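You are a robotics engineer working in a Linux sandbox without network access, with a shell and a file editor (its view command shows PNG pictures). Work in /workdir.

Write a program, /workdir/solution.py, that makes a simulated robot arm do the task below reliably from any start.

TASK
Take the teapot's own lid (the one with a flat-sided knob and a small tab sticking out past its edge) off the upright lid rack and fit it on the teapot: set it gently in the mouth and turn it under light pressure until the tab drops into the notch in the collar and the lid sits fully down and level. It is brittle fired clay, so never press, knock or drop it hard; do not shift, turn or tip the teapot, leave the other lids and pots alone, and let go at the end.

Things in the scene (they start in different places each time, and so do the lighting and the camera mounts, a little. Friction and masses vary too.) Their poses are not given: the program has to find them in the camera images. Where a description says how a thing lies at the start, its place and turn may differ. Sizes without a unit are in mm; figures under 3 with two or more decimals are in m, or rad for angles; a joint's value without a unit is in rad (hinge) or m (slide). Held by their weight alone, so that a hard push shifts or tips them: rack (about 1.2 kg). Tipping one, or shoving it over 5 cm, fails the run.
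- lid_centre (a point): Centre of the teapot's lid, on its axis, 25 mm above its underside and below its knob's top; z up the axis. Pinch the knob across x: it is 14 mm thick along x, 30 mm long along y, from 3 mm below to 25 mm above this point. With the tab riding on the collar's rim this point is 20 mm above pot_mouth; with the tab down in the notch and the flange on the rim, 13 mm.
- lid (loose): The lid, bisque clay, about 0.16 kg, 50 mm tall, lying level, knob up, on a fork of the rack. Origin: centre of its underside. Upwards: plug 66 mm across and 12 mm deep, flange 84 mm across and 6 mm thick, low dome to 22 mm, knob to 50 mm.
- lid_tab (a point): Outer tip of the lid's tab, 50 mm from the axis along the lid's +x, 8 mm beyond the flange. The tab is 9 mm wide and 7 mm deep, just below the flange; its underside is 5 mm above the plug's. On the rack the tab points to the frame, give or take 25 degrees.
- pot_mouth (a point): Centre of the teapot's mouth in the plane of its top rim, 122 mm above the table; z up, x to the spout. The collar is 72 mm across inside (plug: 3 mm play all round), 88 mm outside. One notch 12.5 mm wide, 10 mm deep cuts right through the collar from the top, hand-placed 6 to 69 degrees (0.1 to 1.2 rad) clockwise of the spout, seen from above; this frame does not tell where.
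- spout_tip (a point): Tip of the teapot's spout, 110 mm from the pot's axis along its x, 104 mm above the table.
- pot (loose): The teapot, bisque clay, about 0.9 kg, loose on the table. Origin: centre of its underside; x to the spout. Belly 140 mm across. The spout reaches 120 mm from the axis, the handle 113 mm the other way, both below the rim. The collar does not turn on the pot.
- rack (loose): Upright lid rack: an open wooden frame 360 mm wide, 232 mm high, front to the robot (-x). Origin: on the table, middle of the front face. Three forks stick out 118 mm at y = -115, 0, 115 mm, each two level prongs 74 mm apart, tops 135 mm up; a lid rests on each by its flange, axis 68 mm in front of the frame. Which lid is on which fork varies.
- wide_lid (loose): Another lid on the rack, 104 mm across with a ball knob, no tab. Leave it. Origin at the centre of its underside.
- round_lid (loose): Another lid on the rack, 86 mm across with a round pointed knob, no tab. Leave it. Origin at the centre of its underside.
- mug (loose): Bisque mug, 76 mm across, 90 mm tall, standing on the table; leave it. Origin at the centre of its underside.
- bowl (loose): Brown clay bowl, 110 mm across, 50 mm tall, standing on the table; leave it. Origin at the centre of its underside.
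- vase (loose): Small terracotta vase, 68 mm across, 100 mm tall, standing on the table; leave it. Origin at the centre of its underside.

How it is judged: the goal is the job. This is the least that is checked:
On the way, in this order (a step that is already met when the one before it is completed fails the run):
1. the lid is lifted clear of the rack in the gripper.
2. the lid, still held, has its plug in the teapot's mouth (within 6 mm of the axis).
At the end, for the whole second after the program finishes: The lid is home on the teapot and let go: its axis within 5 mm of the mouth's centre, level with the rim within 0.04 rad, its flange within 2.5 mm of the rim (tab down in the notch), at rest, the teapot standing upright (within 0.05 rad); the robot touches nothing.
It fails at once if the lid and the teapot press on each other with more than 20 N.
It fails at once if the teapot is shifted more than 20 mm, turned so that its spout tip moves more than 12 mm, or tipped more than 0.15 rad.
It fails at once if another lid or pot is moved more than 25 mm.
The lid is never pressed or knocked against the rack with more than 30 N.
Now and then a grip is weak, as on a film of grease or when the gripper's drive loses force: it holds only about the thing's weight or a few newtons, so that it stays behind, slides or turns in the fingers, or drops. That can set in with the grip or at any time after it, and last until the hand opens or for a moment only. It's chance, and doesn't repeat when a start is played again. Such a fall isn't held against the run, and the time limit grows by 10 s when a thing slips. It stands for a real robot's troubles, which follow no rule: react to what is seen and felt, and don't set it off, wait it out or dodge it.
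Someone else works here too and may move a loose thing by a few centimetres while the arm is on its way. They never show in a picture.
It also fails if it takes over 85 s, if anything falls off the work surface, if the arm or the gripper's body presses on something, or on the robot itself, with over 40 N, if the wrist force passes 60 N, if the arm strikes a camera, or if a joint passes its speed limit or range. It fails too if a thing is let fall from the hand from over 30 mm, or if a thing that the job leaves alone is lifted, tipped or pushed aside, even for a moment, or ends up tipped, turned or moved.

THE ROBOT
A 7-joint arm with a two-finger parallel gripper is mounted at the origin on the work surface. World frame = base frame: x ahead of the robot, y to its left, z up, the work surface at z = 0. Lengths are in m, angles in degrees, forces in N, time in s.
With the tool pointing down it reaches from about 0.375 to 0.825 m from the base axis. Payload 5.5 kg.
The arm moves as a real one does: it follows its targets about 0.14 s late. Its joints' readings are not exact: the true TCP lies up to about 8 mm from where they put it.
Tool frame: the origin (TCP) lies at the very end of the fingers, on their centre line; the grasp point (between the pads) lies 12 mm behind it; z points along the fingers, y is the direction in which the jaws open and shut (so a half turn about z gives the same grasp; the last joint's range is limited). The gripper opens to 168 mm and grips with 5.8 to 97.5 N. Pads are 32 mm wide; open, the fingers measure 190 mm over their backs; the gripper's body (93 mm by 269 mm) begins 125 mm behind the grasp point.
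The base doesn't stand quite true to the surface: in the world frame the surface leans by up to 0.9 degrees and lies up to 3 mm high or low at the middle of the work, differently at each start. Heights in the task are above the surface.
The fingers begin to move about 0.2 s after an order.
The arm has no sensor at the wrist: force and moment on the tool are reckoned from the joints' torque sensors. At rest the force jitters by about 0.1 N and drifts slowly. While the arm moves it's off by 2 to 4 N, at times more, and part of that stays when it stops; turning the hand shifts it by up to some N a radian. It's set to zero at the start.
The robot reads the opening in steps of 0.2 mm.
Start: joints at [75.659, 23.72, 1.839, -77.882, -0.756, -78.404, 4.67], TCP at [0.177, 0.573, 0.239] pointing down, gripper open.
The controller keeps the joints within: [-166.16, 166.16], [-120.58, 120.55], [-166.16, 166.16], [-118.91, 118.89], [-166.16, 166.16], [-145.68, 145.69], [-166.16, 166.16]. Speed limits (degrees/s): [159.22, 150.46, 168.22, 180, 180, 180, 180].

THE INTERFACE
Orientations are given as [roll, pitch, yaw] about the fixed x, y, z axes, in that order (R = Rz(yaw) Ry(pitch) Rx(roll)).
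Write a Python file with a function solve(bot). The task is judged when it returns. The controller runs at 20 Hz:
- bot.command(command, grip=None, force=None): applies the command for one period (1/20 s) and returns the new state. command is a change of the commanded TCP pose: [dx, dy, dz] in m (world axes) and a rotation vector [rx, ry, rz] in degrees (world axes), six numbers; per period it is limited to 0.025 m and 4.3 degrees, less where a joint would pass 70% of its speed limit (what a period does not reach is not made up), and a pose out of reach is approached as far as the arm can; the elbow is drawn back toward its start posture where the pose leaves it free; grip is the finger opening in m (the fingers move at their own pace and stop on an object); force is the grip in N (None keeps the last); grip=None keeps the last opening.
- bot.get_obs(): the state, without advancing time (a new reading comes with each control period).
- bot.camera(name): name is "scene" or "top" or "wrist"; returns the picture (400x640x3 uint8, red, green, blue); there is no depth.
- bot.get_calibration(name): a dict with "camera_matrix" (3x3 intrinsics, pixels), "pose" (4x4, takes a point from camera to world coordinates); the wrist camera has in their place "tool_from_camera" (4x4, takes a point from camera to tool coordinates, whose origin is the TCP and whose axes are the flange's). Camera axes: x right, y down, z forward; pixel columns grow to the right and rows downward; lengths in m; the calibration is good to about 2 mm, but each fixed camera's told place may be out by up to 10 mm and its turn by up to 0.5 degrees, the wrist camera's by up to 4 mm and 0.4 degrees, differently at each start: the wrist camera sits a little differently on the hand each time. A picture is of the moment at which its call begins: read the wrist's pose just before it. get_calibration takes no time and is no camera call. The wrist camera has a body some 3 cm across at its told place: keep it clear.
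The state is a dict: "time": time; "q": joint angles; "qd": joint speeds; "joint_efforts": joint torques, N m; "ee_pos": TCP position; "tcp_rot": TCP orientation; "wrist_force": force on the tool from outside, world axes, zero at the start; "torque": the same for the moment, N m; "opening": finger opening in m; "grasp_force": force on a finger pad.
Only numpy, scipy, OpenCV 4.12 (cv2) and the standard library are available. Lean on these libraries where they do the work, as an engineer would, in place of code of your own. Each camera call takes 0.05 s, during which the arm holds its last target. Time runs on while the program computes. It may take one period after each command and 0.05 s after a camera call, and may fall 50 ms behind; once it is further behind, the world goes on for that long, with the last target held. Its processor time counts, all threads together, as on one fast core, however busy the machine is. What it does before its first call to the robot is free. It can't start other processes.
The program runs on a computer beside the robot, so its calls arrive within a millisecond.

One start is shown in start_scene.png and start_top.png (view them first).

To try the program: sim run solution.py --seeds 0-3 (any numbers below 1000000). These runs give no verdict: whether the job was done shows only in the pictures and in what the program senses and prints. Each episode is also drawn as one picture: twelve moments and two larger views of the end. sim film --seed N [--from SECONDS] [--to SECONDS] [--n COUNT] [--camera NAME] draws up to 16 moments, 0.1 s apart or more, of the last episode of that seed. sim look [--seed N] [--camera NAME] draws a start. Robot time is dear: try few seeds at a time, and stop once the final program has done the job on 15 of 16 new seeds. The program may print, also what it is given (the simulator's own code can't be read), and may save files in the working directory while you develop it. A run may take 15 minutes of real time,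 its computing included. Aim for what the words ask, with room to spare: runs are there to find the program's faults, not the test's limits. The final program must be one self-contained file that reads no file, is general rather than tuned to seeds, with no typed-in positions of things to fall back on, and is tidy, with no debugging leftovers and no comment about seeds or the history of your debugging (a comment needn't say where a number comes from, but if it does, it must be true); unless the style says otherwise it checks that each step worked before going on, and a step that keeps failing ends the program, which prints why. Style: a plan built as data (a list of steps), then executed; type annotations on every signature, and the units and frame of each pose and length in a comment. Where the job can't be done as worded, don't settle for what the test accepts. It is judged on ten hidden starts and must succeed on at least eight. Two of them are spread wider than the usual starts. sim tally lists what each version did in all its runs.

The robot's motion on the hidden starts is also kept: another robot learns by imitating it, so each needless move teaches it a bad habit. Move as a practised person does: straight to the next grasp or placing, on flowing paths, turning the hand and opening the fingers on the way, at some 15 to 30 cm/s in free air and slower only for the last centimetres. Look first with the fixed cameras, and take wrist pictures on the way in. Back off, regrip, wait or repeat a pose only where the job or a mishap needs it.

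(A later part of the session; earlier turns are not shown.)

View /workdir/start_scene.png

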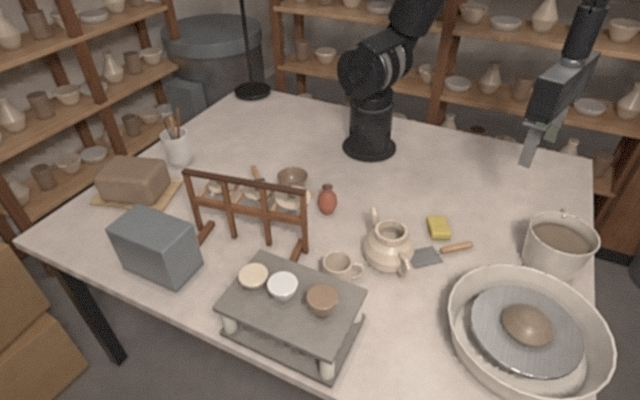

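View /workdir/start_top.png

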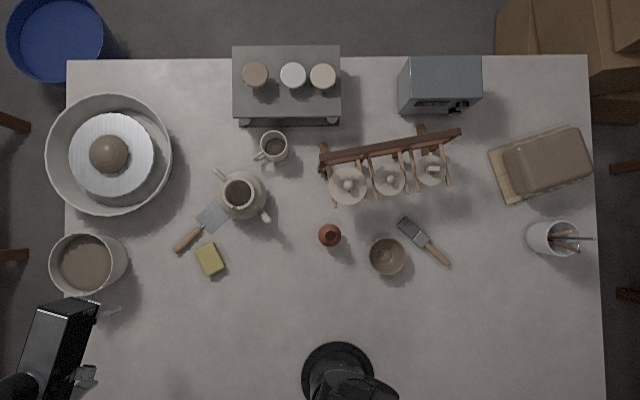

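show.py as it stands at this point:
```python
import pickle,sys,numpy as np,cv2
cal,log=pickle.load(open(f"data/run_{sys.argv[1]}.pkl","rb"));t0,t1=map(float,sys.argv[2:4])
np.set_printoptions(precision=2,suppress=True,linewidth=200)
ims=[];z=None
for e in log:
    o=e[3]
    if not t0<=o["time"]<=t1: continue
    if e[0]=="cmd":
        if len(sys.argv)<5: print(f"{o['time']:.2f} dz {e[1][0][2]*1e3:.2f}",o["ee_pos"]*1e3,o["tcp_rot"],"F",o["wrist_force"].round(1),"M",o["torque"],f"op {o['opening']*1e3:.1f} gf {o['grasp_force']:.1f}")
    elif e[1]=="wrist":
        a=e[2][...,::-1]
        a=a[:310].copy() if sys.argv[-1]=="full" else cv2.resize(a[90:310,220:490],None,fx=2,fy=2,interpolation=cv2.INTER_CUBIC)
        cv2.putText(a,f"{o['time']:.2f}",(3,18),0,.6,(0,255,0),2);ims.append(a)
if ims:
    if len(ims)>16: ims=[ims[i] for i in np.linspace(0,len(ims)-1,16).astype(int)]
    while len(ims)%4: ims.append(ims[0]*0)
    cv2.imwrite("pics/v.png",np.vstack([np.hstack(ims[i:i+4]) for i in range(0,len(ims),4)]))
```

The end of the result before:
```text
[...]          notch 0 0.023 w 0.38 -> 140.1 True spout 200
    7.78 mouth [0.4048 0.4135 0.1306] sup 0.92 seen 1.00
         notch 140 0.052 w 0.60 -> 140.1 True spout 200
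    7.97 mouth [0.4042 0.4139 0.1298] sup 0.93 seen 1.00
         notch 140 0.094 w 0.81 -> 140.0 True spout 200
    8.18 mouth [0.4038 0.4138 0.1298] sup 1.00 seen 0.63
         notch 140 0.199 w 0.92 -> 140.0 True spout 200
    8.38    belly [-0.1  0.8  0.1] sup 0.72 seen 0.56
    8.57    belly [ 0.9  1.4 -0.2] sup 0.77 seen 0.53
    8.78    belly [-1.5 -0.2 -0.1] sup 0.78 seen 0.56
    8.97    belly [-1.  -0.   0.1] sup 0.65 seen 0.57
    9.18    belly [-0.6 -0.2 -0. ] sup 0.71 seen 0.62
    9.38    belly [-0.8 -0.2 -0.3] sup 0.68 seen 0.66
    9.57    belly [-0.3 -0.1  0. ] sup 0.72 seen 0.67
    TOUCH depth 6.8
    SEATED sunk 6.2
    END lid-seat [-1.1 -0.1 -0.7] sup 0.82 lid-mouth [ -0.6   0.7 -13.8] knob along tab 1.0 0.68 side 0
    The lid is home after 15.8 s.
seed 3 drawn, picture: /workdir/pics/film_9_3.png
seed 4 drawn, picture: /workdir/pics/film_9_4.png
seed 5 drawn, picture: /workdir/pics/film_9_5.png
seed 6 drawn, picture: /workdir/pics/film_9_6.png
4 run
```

```bash
cd /workdir; awk '/seed 3: ran/,/seed 4: ran/' out.txt | grep -E "feel|held|TOUCH" | awk '/held/||NR%2==0' | cut -c1-110; python3 show.py ccf207 3 30 q
```

View /workdir/pics/v.png

```text
    4.92 held [ 1.  -0.3 28.9] sup 0.86 open 0.0139 F 25.0
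    5.12 held [ 1.2 -0.5 29. ] sup 0.90 open 0.0139 F 25.0
    5.33 held [ 0.9 -0.3 28.5] sup 0.85 open 0.0139 F 25.0
    5.53 held [ 0.4  0.  27.6] sup 0.90 open 0.0139 F 24.9
    5.72 held [ 0.4 -0.1 27.2] sup 0.90 open 0.0139 F 24.9
    5.92 held [ 0.2 -0.2 28.2] sup 0.78 open 0.0139 F 24.9
    6.12 held [ 0.4 -0.2 28.1] sup 0.76 open 0.0139 F 24.9
    6.33 held [ 0.5 -0.2 29.2] sup 0.86 open 0.0139 F 24.9
    6.53 held [ 0.5 -0.1 28. ] sup 1.00 open 0.0139 F 24.9
    6.72 held [ 0.6 -0.2 29.9] sup 0.98 open 0.0139 F 24.9
    6.92 held [ 0.6 -0.2 30.6] sup 0.97 open 0.0139 F 24.9
    7.12 held [ 0.8 -0.1 31.1] sup 1.00 open 0.0139 F 24.9
    7.33 held [ 1.  -0.1 30.3] sup 1.00 open 0.0139 F 24.9
    7.53 held [ 1.  -0.2 30.4] sup 0.95 open 0.0139 F 24.9
    7.72 held [ 1.1 -0.3 29.7] sup 0.93 open 0.0139 F 25.0
    7.92 held [ 0.6 -0.1 29.6] sup 0.97 open 0.0139 F 25.0
    8.12 held [ 0.7 -0.1 29.6] sup 1.00 open 0.0139 F 25.0
    8.32 held [ 0.7 -0.  29.7] sup 0.98 open 0.0139 F 25.0
    8.53 held [ 0.7 -0.  29.7] sup 1.00 open 0.0139 F 25.0
    8.72 held [ 0.8 -0.2 29.7] sup 0.97 open 0.0139 F 25.0
    8.93 held [ 0.8 -0.2 29.8] sup 0.95 open 0.0139 F 25.0
      feel 9.07 tgt -1.23 d -4.88 off [-0.5 -0. ] tab -12.0 F [ 0.2  0.5 -0. ] Mz 0.01
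      feel 9.18 tgt -1.25 d -4.20 off [-0.6 -0. ] tab -12.0 F [-0.2 -0.3  0.3] Mz -0.01
    9.22 held [ 0.8 -0.2 29.8] sup 0.90 open 0.0139 F 25.0
      feel 9.38 tgt -0.81 d -2.68 off [-1.  -0.4] tab -12.0 F [-1.  -0.3 -0.5] Mz 0.02
      feel 9.47 tgt -0.89 d -2.06 off [-1.1 -0.2] tab -12.0 F [-0.7 -0.5  0.1] Mz 0.01
    9.53 held [ 0.9 -0.2 29.8] sup 0.95 open 0.0139 F 25.0
      feel 9.68 tgt -0.58 d -0.67 off [-1.3 -0.5] tab -12.0 F [ 0.4 -0.1  0.2] Mz -0.01
      feel 9.78 tgt -0.71 d -0.09 off [-1.3 -0.4] tab -12.0 F [ 0.4 -0.3  0.5] Mz -0.02
    9.82 held [ 0.9 -0.2 29.9] sup 0.97 open 0.0139 F 25.0
      feel 9.97 tgt -0.88 d 0.83 off [-0.8 -0.2] tab -12.0 F [-0.1 -0.2  0.9] Mz -0.01
      feel 10.07 tgt -1.24 d 1.17 off [-0.6  0.1] tab -12.0 F [0.1 0.6 0.2] Mz 0.01
    10.12 held [ 0.8 -0.2 29.8] sup 0.98 open 0.0139 F 25.0
      feel 10.28 tgt -1.05 d 2.28 off [-0.5 -0. ] tab -12.0 F [ 0.2 -1.3 -0.3] Mz -0.04
      feel 10.38 tgt -1.06 d 2.72 off [-0.5  0.1] tab -12.0 F [-0.5 -0.9 -0.9] Mz -0.01
    10.43 held [ 0.8 -0.2 29.9] sup 0.97 open 0.0139 F 25.0
      feel 10.57 tgt -0.98 d 3.51 off [-0.4  0. ] tab -12.0 F [-1.3  0.2 -0.4] Mz 0.03
      feel 10.68 tgt -1.10 d 3.84 off [-0.4  0.2] tab -12.0 F [-0.7 -0.1 -0.9] Mz 0.00
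    10.72 held [ 0.7 -0.2 29.8] sup 0.97 open 0.0139 F 25.0
      feel 10.88 tgt -1.15 d 4.46 off [-0.3  0.1] tab -12.0 F [-0.3 -0.4  4.1] Mz -0.00
      feel 10.97 tgt -0.26 d 4.49 off [-0.3  0.1] tab -12.0 F [-0.9 -0.2  4.4] Mz 0.02
      feel 11.07 tgt -0.47 d 4.29 off [-0.1  0.3] tab -11.6 F [0.6 0.1 0.9] Mz -0.03
      feel 11.18 tgt -0.77 d 4.27 off [-0.1  0.3] tab -11.0 F [ 0.6 -0.1  0.9] Mz -0.03
      feel 11.28 tgt -1.10 d 4.41 off [-0.3  0.3] tab -10.7 F [0.4 0.  2. ] Mz -0.04
      feel 11.38 tgt -1.00 d 4.56 off [-0.3  0.2] tab -10.4 F [0.5 1.  4.9] Mz -0.05
      feel 11.47 tgt -0.83 d 4.65 off [-0.3  0.1] tab -9.7 F [-0.1  1.1  4.7] Mz -0.03
    11.53 held [ 0.8 -0.3 29.8] sup 0.98 open 0.0139 F 25.0
      feel 11.68 tgt -0.69 d 4.64 off [-0.3  0.1] tab -8.3 F [0.1 0.7 5.8] Mz -0.03
      feel 11.78 tgt -0.58 d 4.64 off [-0.4  0.1] tab -7.5 F [0.1 0.3 5.9] Mz -0.05
      feel 11.88 tgt -0.48 d 4.64 off [-0.4  0.1] tab -6.7 F [0.8 0.5 5. ] Mz -0.06
    11.88 held [ 0.8 -0.3 30. ] sup 0.98 open 0.0139 F 25.0
      feel 11.97 tgt -0.43 d 4.71 off [-0.5  0.4] tab -5.9 F [ 2.2 -1.1  6. ] Mz -0.03
      feel 12.07 tgt -0.22 d 4.78 off [-0.8  1.3] tab -5.2 F [ 1.8 -2.1  6.3] Mz -0.03
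      feel 12.18 tgt -0.05 d 4.81 off [-0.9  1.7] tab -4.3 F [ 2.1 -1.1  7.1] Mz -0.11
    12.22 held [ 0.4 -0.2 29.9] sup 0.92 open 0.0139 F 25.0
      feel 12.38 tgt 0.22 d 4.85 off [-0.8  1.5] tab -2.8 F [ 0.4 -1.7  7.2] Mz -0.08
      feel 12.47 tgt 0.41 d 4.86 off [-0.8  1.5] tab -2.1 F [-0.4 -1.5  5.6] Mz -0.03
      feel 12.57 tgt 0.54 d 4.87 off [-0.7  1.5] tab -1.2 F [1.4 0.3 5.3] Mz -0.06
    12.57 held [ 0.4 -0.1 29.7] sup 0.93 open 0.0139 F 25.0
      feel 12.68 tgt 0.59 d 4.83 off [-0.6  1.5] tab -0.4 F [-0.  -2.   4.3] Mz -0.07
      feel 12.78 tgt 0.66 d 4.84 off [-0.4  1.4] tab 0.2 F [-1.2 -0.7  5.2] Mz -0.01
      feel 12.88 tgt 0.77 d 4.87 off [-0.2  1.3] tab 1.1 F [-1.1  0.5  3.5] Mz 0.01
    12.93 held [ 0.5 -0.1 29.4] sup 0.97 open 0.0139 F 25.0
      feel 13.07 tgt 0.23 d 4.35 off [0.4 0.8] tab 2.5 F [-0.3  0.2 -1.3] Mz 0.02
      feel 13.18 tgt -0.62 d 3.96 off [0.5 0.8] tab 2.9 F [-0.3  0.3 -0.9] Mz 0.03
      feel 13.28 tgt -1.32 d 3.93 off [0.5 0.8] tab 3.0 F [-0.6 -0.5 -1.1] Mz 0.02
      feel 13.38 tgt -2.13 d 3.86 off [ 0.8 -0.1] tab 3.0 F [ 1.7  0.7 -2.1] Mz -0.05
      feel 13.47 tgt -3.01 d 3.71 off [ 1.1 -1.6] tab 2.9 F [-0.1  0.2 -0.2] Mz 0.02
      feel 13.57 tgt -3.63 d 3.79 off [ 0.4 -1.7] tab 2.9 F [ 1.   1.1 -1.4] Mz -0.01
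      feel 13.68 tgt -3.82 d 4.34 off [-0.7 -1.3] tab 3.0 F [0.7 0.9 0. ] Mz -0.01
      feel 13.78 tgt -3.11 d 5.75 off [-0.7 -0.6] tab 3.0 F [-0.9 -0.1  0.9] Mz 0.04
      feel 13.88 tgt -2.14 d 7.35 off [-0.7 -0.4] tab 3.0 F [ 0.7  0.4 -0.6] Mz -0.01
    13.88 held [ 0.6 -0.1 29.7] sup 1.00 open 0.0139 F 25.0
      feel 13.97 tgt -1.33 d 8.52 off [-0.7 -0.4] tab 3.0 F [ 0.1  0.7 -0.4] Mz 0.01
      feel 14.07 tgt -1.40 d 9.13 off [-0.6 -0.2] tab 3.1 F [-0.3  1.5 -0. ] Mz 0.04
      feel 14.18 tgt -1.22 d 9.48 off [-0.4 -0.2] tab 3.1 F [-1.2  1.2  6.2] Mz 0.04
    14.22 held [ 0.5  0.1 29.5] sup 0.95 open 0.0139 F 25.0
      feel 14.38 tgt -0.87 d 9.51 off [-0.  -0.3] tab 3.9 F [ 0.5 -1.6  6.4] Mz -0.08
      feel 14.47 tgt -0.72 d 9.51 off [ 0.  -0.3] tab 4.6 F [-0.   0.4  6.5] Mz -0.09
      feel 14.57 tgt -0.56 d 9.51 off [-0.  -0.3] tab 5.4 F [-2.2  0.2  6.4] Mz 0.00
    14.57 held [ 0.6  0.  29.2] sup 0.97 open 0.0139 F 25.0
      feel 14.68 tgt -0.49 d 9.36 off [ 0.  -0.2] tab 6.2 F [-1.5  1.   5.8] Mz -0.02
      feel 14.78 tgt -0.36 d 9.36 off [ 0.  -0.2] tab 6.8 F [-1.4  0.1  6. ] Mz -0.02
      feel 14.88 tgt -0.12 d 9.43 off [-0.1 -0.1] tab 7.6 F [ 0.5 -0.8  9.5] Mz -0.09
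    14.93 held [ 0.7  0.1 29.3] sup 0.98 open 0.0139 F 25.0
      feel 15.07 tgt 0.37 d 9.44 off [-0.4  1. ] tab 9.2 F [-0.5 -3.3  9.9] Mz -0.09
      feel 15.18 tgt 0.74 d 9.47 off [-0.5  1.2] tab 10.0 F [ 0.8 -1.3 10.7] Mz -0.14
      feel 15.28 tgt 1.16 d 9.50 off [-0.4  1.3] tab 10.8 F [-0.6 -1.1 12. ] Mz -0.10
    15.28 held [ 0.6  0.1 28.8] sup 0.98 open 0.0139 F 25.0
      feel 15.38 tgt 1.39 d 9.29 off [-0.2  1.3] tab 11.6 F [ 0.1 -1.8 12.5] Mz -0.13
      feel 15.47 tgt 1.84 d 9.30 off [-0.1  1.3] tab 12.2 F [ 0.7 -2.  11. ] Mz -0.15
      feel 15.57 tgt 2.22 d 9.30 off [-0.1  1.3] tab 12.4 F [ 1. -2. 11.] Mz -0.15
    15.62 held [ 0.5  0.2 29.1] sup 0.98 open 0.0139 F 25.0
      feel 15.78 tgt 2.71 d 9.22 off [-0.1  0.7] tab 11.5 F [3.5 2.4 8.7] Mz -0.05
      feel 15.88 tgt 2.63 d 8.94 off [-0.2  0.3] tab 10.7 F [0.8 0.7 1.1] Mz 0.01
      feel 15.97 tgt 1.48 d 8.07 off [-0.8 -0.3] tab 9.8 F [ 1.  -0.3  0.3] Mz -0.09
    15.97 held [ 0.7  0.1 29.2] sup 1.00 open 0.0139 F 25.0
      feel 16.07 tgt 0.19 d 7.00 off [-0.3 -0.4] tab 9.5 F [-0.  -0.2 -3.1] Mz -0.00
      feel 16.18 tgt -0.99 d 6.56 off [-0.1 -0.2] tab 9.4 F [-0.2 -0.6 -1.3] Mz 0.01
      feel 16.27 tgt -1.70 d 6.58 off [-0.2 -0.2] tab 9.3 F [-0.5 -0.3 -0.6] Mz 0.02
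    16.32 held [ 0.6  0.  29.4] sup 0.97 open 0.0139 F 25.0
      feel 16.48 tgt -1.50 d 7.91 off [-0.8 -0.6] tab 9.2 F [-0.3  0.4 -0.1] Mz -0.01
      feel 16.57 tgt -1.65 d 8.46 off [-1.1 -0.6] tab 9.2 F [ 0.   1.4 -1. ] Mz -0.02
      feel 16.68 tgt -1.90 d 8.93 off [-0.8 -0.5] tab 9.2 F [-2.   0.3  0.4] Mz 0.08
    16.68 held [ 0.7  0.1 29.2] sup 0.95 open 0.0139 F 25.0
      feel 16.77 tgt -1.95 d 9.21 off [-0.  -0.4] tab 9.2 F [-3.3 -1.2  7.6] Mz 0.08
      feel 16.88 tgt -1.63 d 9.31 off [ 0.2 -0.4] tab 9.2 F [-3.5 -0.8  9.9] Mz 0.08
      feel 16.98 tgt -1.14 d 9.43 off [ 0.1 -0.2] tab 8.6 F [-1.3  2.5 13. ] Mz 0.14
    17.02 held [ 0.7  0.3 29.4] sup 0.97 open 0.0139 F 25.1
      feel 17.18 tgt -0.65 d 9.36 off [ 0.  -0.1] tab 7.2 F [0.9 1.9 8.5] Mz 0.07
      feel 17.27 tgt -0.46 d 9.30 off [ 0.1 -0.1] tab 6.5 F [0.6 0.3 6.3] Mz 0.06
      feel 17.38 tgt -0.38 d 9.25 off [ 0.2 -0.1] tab 5.6 F [-1.2  1.4  5.4] Mz 0.14
    17.38 held [ 0.5  0.2 29.6] sup 0.93 open 0.0139 F 25.0
      feel 17.48 tgt -0.35 d 9.35 off [ 0.4 -0.1] tab 4.8 F [-1.   0.4  4.1] Mz 0.09
      feel 17.57 tgt -0.35 d 9.34 off [0.5 0.1] tab 4.1 F [-0.3  0.1  3.3] Mz 0.08
      feel 17.68 tgt -0.39 d 9.31 off [0.6 0.2] tab 3.2 F [-0.1 -0.2  3.1] Mz 0.07
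    17.73 held [ 0.6  0.1 29.4] sup 1.00 open 0.0139 F 25.0
      feel 17.88 tgt -0.47 d 9.27 off [ 0.3 -0.1] tab 1.7 F [1.2 0.5 2.2] Mz 0.07
      feel 17.98 tgt -0.52 d 9.26 off [ 0.1 -0.1] tab 0.9 F [ 0.7 -0.3  2.9] Mz 0.06
      feel 18.07 tgt -0.57 d 9.26 off [ 0.  -0.1] tab 0.1 F [ 0.5 -1.3  2.4] Mz 0.04
    18.07 held [ 0.8  0.1 29.4] sup 0.98 open 0.0139 F 25.0
      feel 18.18 tgt -0.59 d 9.26 off [-0.  -0.1] tab -0.7 F [ 1.7 -2.2  3.8] Mz -0.02
      feel 18.27 tgt -0.55 d 9.26 off [-0.1 -0. ] tab -1.4 F [ 1.7 -1.8  4.4] Mz -0.01
      feel 18.38 tgt -0.52 d 9.25 off [-0.1  0. ] tab -2.2 F [ 1.8 -1.5  3.8] Mz -0.02
    18.43 held [ 0.8  0.1 29.3] sup 1.00 open 0.0139 F 25.0
      feel 18.57 tgt -0.57 d 9.24 off [-0.1 -0.1] tab -3.7 F [ 0.4 -0.9  2.7] Mz 0.04
      feel 18.68 tgt -0.59 d 9.25 off [-0.1 -0. ] tab -4.5 F [0.  0.5 2.6] Mz 0.08
      feel 18.77 tgt -0.61 d 9.26 off [-0.1 -0. ] tab -5.3 F [-0.   0.3  3.1] Mz 0.08
    18.77 held [ 0.8  0.1 29.5] sup 0.98 open 0.0139 F 25.0
      feel 18.88 tgt -0.60 d 9.33 off [-0. -0.] tab -6.1 F [0.1 1.  4.2] Mz 0.09
      feel 18.98 tgt -0.56 d 9.33 off [-0.  0.] tab -6.8 F [ 0.2 -0.5  4.1] Mz 0.06
      feel 19.07 tgt -0.54 d 9.32 off [0. 0.] tab -7.6 F [ 0.6 -0.4  3.9] Mz 0.04
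    19.12 held [ 0.9  0.1 29.5] sup 0.98 open 0.0139 F 25.0
      feel 19.27 tgt -0.49 d 9.35 off [-0.1 -0.1] tab -9.1 F [-0.5 -1.6  5.5] Mz 0.06
      feel 19.38 tgt -0.42 d 9.34 off [-0.1 -0.1] tab -9.9 F [-0.4 -1.3  4.1] Mz 0.06
      feel 19.48 tgt -0.41 d 9.32 off [-0.2 -0.1] tab -10.7 F [ 0.3 -1.2  2.4] Mz 0.03
    19.48 held [ 0.8  0.2 29.3] sup 1.00 open 0.0139 F 25.0
      feel 19.57 tgt -0.45 d 9.27 off [-0.2 -0.1] tab -11.5 F [ 0.6 -1.6  2.2] Mz 0.01
      feel 19.68 tgt -0.52 d 9.27 off [-0.2 -0.1] tab -12.2 F [ 0.9 -0.8  3.4] Mz 0.01
      feel 19.77 tgt -0.51 d 9.27 off [-0.2 -0. ] tab -12.9 F [ 0.8 -1.2  3.2] Mz 0.00
    19.82 held [ 0.9  0.1 29.4] sup 1.00 open 0.0139 F 25.0
      feel 19.98 tgt -0.51 d 9.29 off [-0.1 -0. ] tab -14.4 F [0.6 1.3 4.4] Mz 0.08
      feel 20.07 tgt -0.47 d 9.28 off [-0.1  0. ] tab -15.2 F [-0.7  0.3  2.3] Mz 0.08
      feel 20.18 tgt -0.54 d 9.27 off [-0.1  0. ] tab -16.0 F [-0.6 -1.   3.1] Mz 0.04
    20.18 held [ 0.8  0.1 29.5] sup 1.00 open 0.0139 F 25.0
      feel 20.27 tgt -0.54 d 9.33 off [-0.  0.] tab -16.8 F [-1.5 -1.4  2.5] Mz 0.05
      feel 20.38 tgt -0.58 d 9.34 off [-0.  0.] tab -17.5 F [-1.7  0.1  2.7] Mz 0.11
      feel 20.48 tgt -0.64 d 9.34 off [-0.   0.1] tab -18.3 F [-0.1 -0.2  1. ] Mz 0.05
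    20.52 held [ 0.8  0.1 29.4] sup 1.00 open 0.0139 F 25.0
      feel 20.68 tgt -0.70 d 9.38 off [-0.  0.] tab -19.6 F [-0.1 -0.3  5.2] Mz 0.06
      feel 20.77 tgt -0.60 d 9.38 off [-0.   0.1] tab -20.6 F [-0.6 -0.9  4.6] Mz 0.05
      feel 20.88 tgt -0.57 d 9.38 off [0. 0.] tab -21.7 F [0.5 0.3 4.5] Mz 0.05
    20.88 held [ 0.8  0.1 29.6] sup 1.00 open 0.0139 F 25.0
      feel 20.98 tgt -0.53 d 9.43 off [0.1 0. ] tab -22.7 F [0.6 0.2 4.1] Mz 0.04
      feel 21.07 tgt -0.48 d 9.43 off [0.1 0.1] tab -23.6 F [-0.5 -0.6  4.8] Mz 0.06
      feel 21.18 tgt -0.45 d 9.42 off [0.1 0.1] tab -24.7 F [-0.2 -0.9  4.6] Mz 0.03
    21.23 held [ 0.7  0.1 29.7] sup 1.00 open 0.0139 F 25.0
      feel 21.38 tgt -0.39 d 9.47 off [-0.1 -0. ] tab -26.7 F [ 1.5 -1.5  3.2] Mz -0.01
      feel 21.48 tgt -0.46 d 9.45 off [-0.1 -0. ] tab -27.7 F [ 0.5 -0.6  2.5] Mz 0.02
      feel 21.57 tgt -0.51 d 9.45 off [-0.2 -0. ] tab -28.9 F [-0.3 -0.8  2.3] Mz 0.02
    21.57 held [ 0.7  0.  29.6] sup 1.00 open 0.0139 F 25.0
      feel 21.68 tgt -0.53 d 9.46 off [-0.2 -0.1] tab -29.9 F [ 0.2 -0.3  2.8] Mz 0.03
      feel 21.77 tgt -0.54 d 9.47 off [-0.2 -0. ] tab -30.8 F [ 1.1 -0.2  4.3] Mz 0.03
      feel 21.88 tgt -0.50 d 9.47 off [-0.1 -0. ] tab -31.9 F [1.3 0.2 2.8] Mz 0.04
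    21.93 held [ 0.7  0.  29.7] sup 1.00 open 0.0139 F 25.0
      feel 22.07 tgt -0.57 d 9.53 off [-0.1 -0. ] tab -33.9 F [ 0.3 -0.   1.7] Mz 0.05
      feel 22.18 tgt -0.64 d 9.53 off [-0.1  0. ] tab -34.8 F [ 0.7 -1.2  3. ] Mz 0.00
      feel 22.27 tgt -0.62 d 9.55 off [-0.1  0. ] tab -35.8 F [1.1 0.4 3.7] Mz 0.06
    22.27 held [ 0.7  0.1 29.9] sup 1.00 open 0.0139 F 25.0
      feel 22.38 tgt -0.61 d 9.64 off [-0.1 -0. ] tab -36.8 F [0.2 0.1 5.2] Mz 0.05
      feel 22.48 tgt -0.54 d 9.65 off [-0. -0.] tab -37.7 F [-0.4 -0.3  4.1] Mz 0.06
      feel 22.57 tgt -0.52 d 9.64 off [-0.1 -0. ] tab -38.8 F [ 0.5 -0.6  3.6] Mz 0.02
    22.62 held [ 0.7  0.  30.1] sup 1.00 open 0.0139 F 25.0
      feel 22.77 tgt -0.51 d 9.78 off [-0.2 -0.1] tab -40.8 F [1.3 0.3 3.4] Mz 0.05
      feel 22.88 tgt -0.51 d 9.77 off [-0.2 -0.1] tab -41.8 F [ 1.4 -0.5  3.3] Mz 0.01
      feel 22.98 tgt -0.51 d 9.77 off [-0.2 -0.1] tab -43.0 F [ 1.7 -0.7  3.6] Mz -0.00
    22.98 held [ 0.7  0.  29.9] sup 1.00 open 0.0139 F 25.0
      feel 23.07 tgt -0.51 d 9.80 off [-0.2 -0.1] tab -44.0 F [ 2.5 -0.1  3.2] Mz 0.02
      feel 23.18 tgt -0.52 d 9.80 off [-0.2 -0. ] tab -44.9 F [1.  0.2 2.7] Mz 0.05
      feel 23.27 tgt -0.55 d 9.80 off [-0.2 -0. ] tab -46.0 F [ 1.9 -0.   2.8] Mz 0.03
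    23.32 held [ 0.6  0.  29.9] sup 1.00 open 0.0139 F 25.0
```

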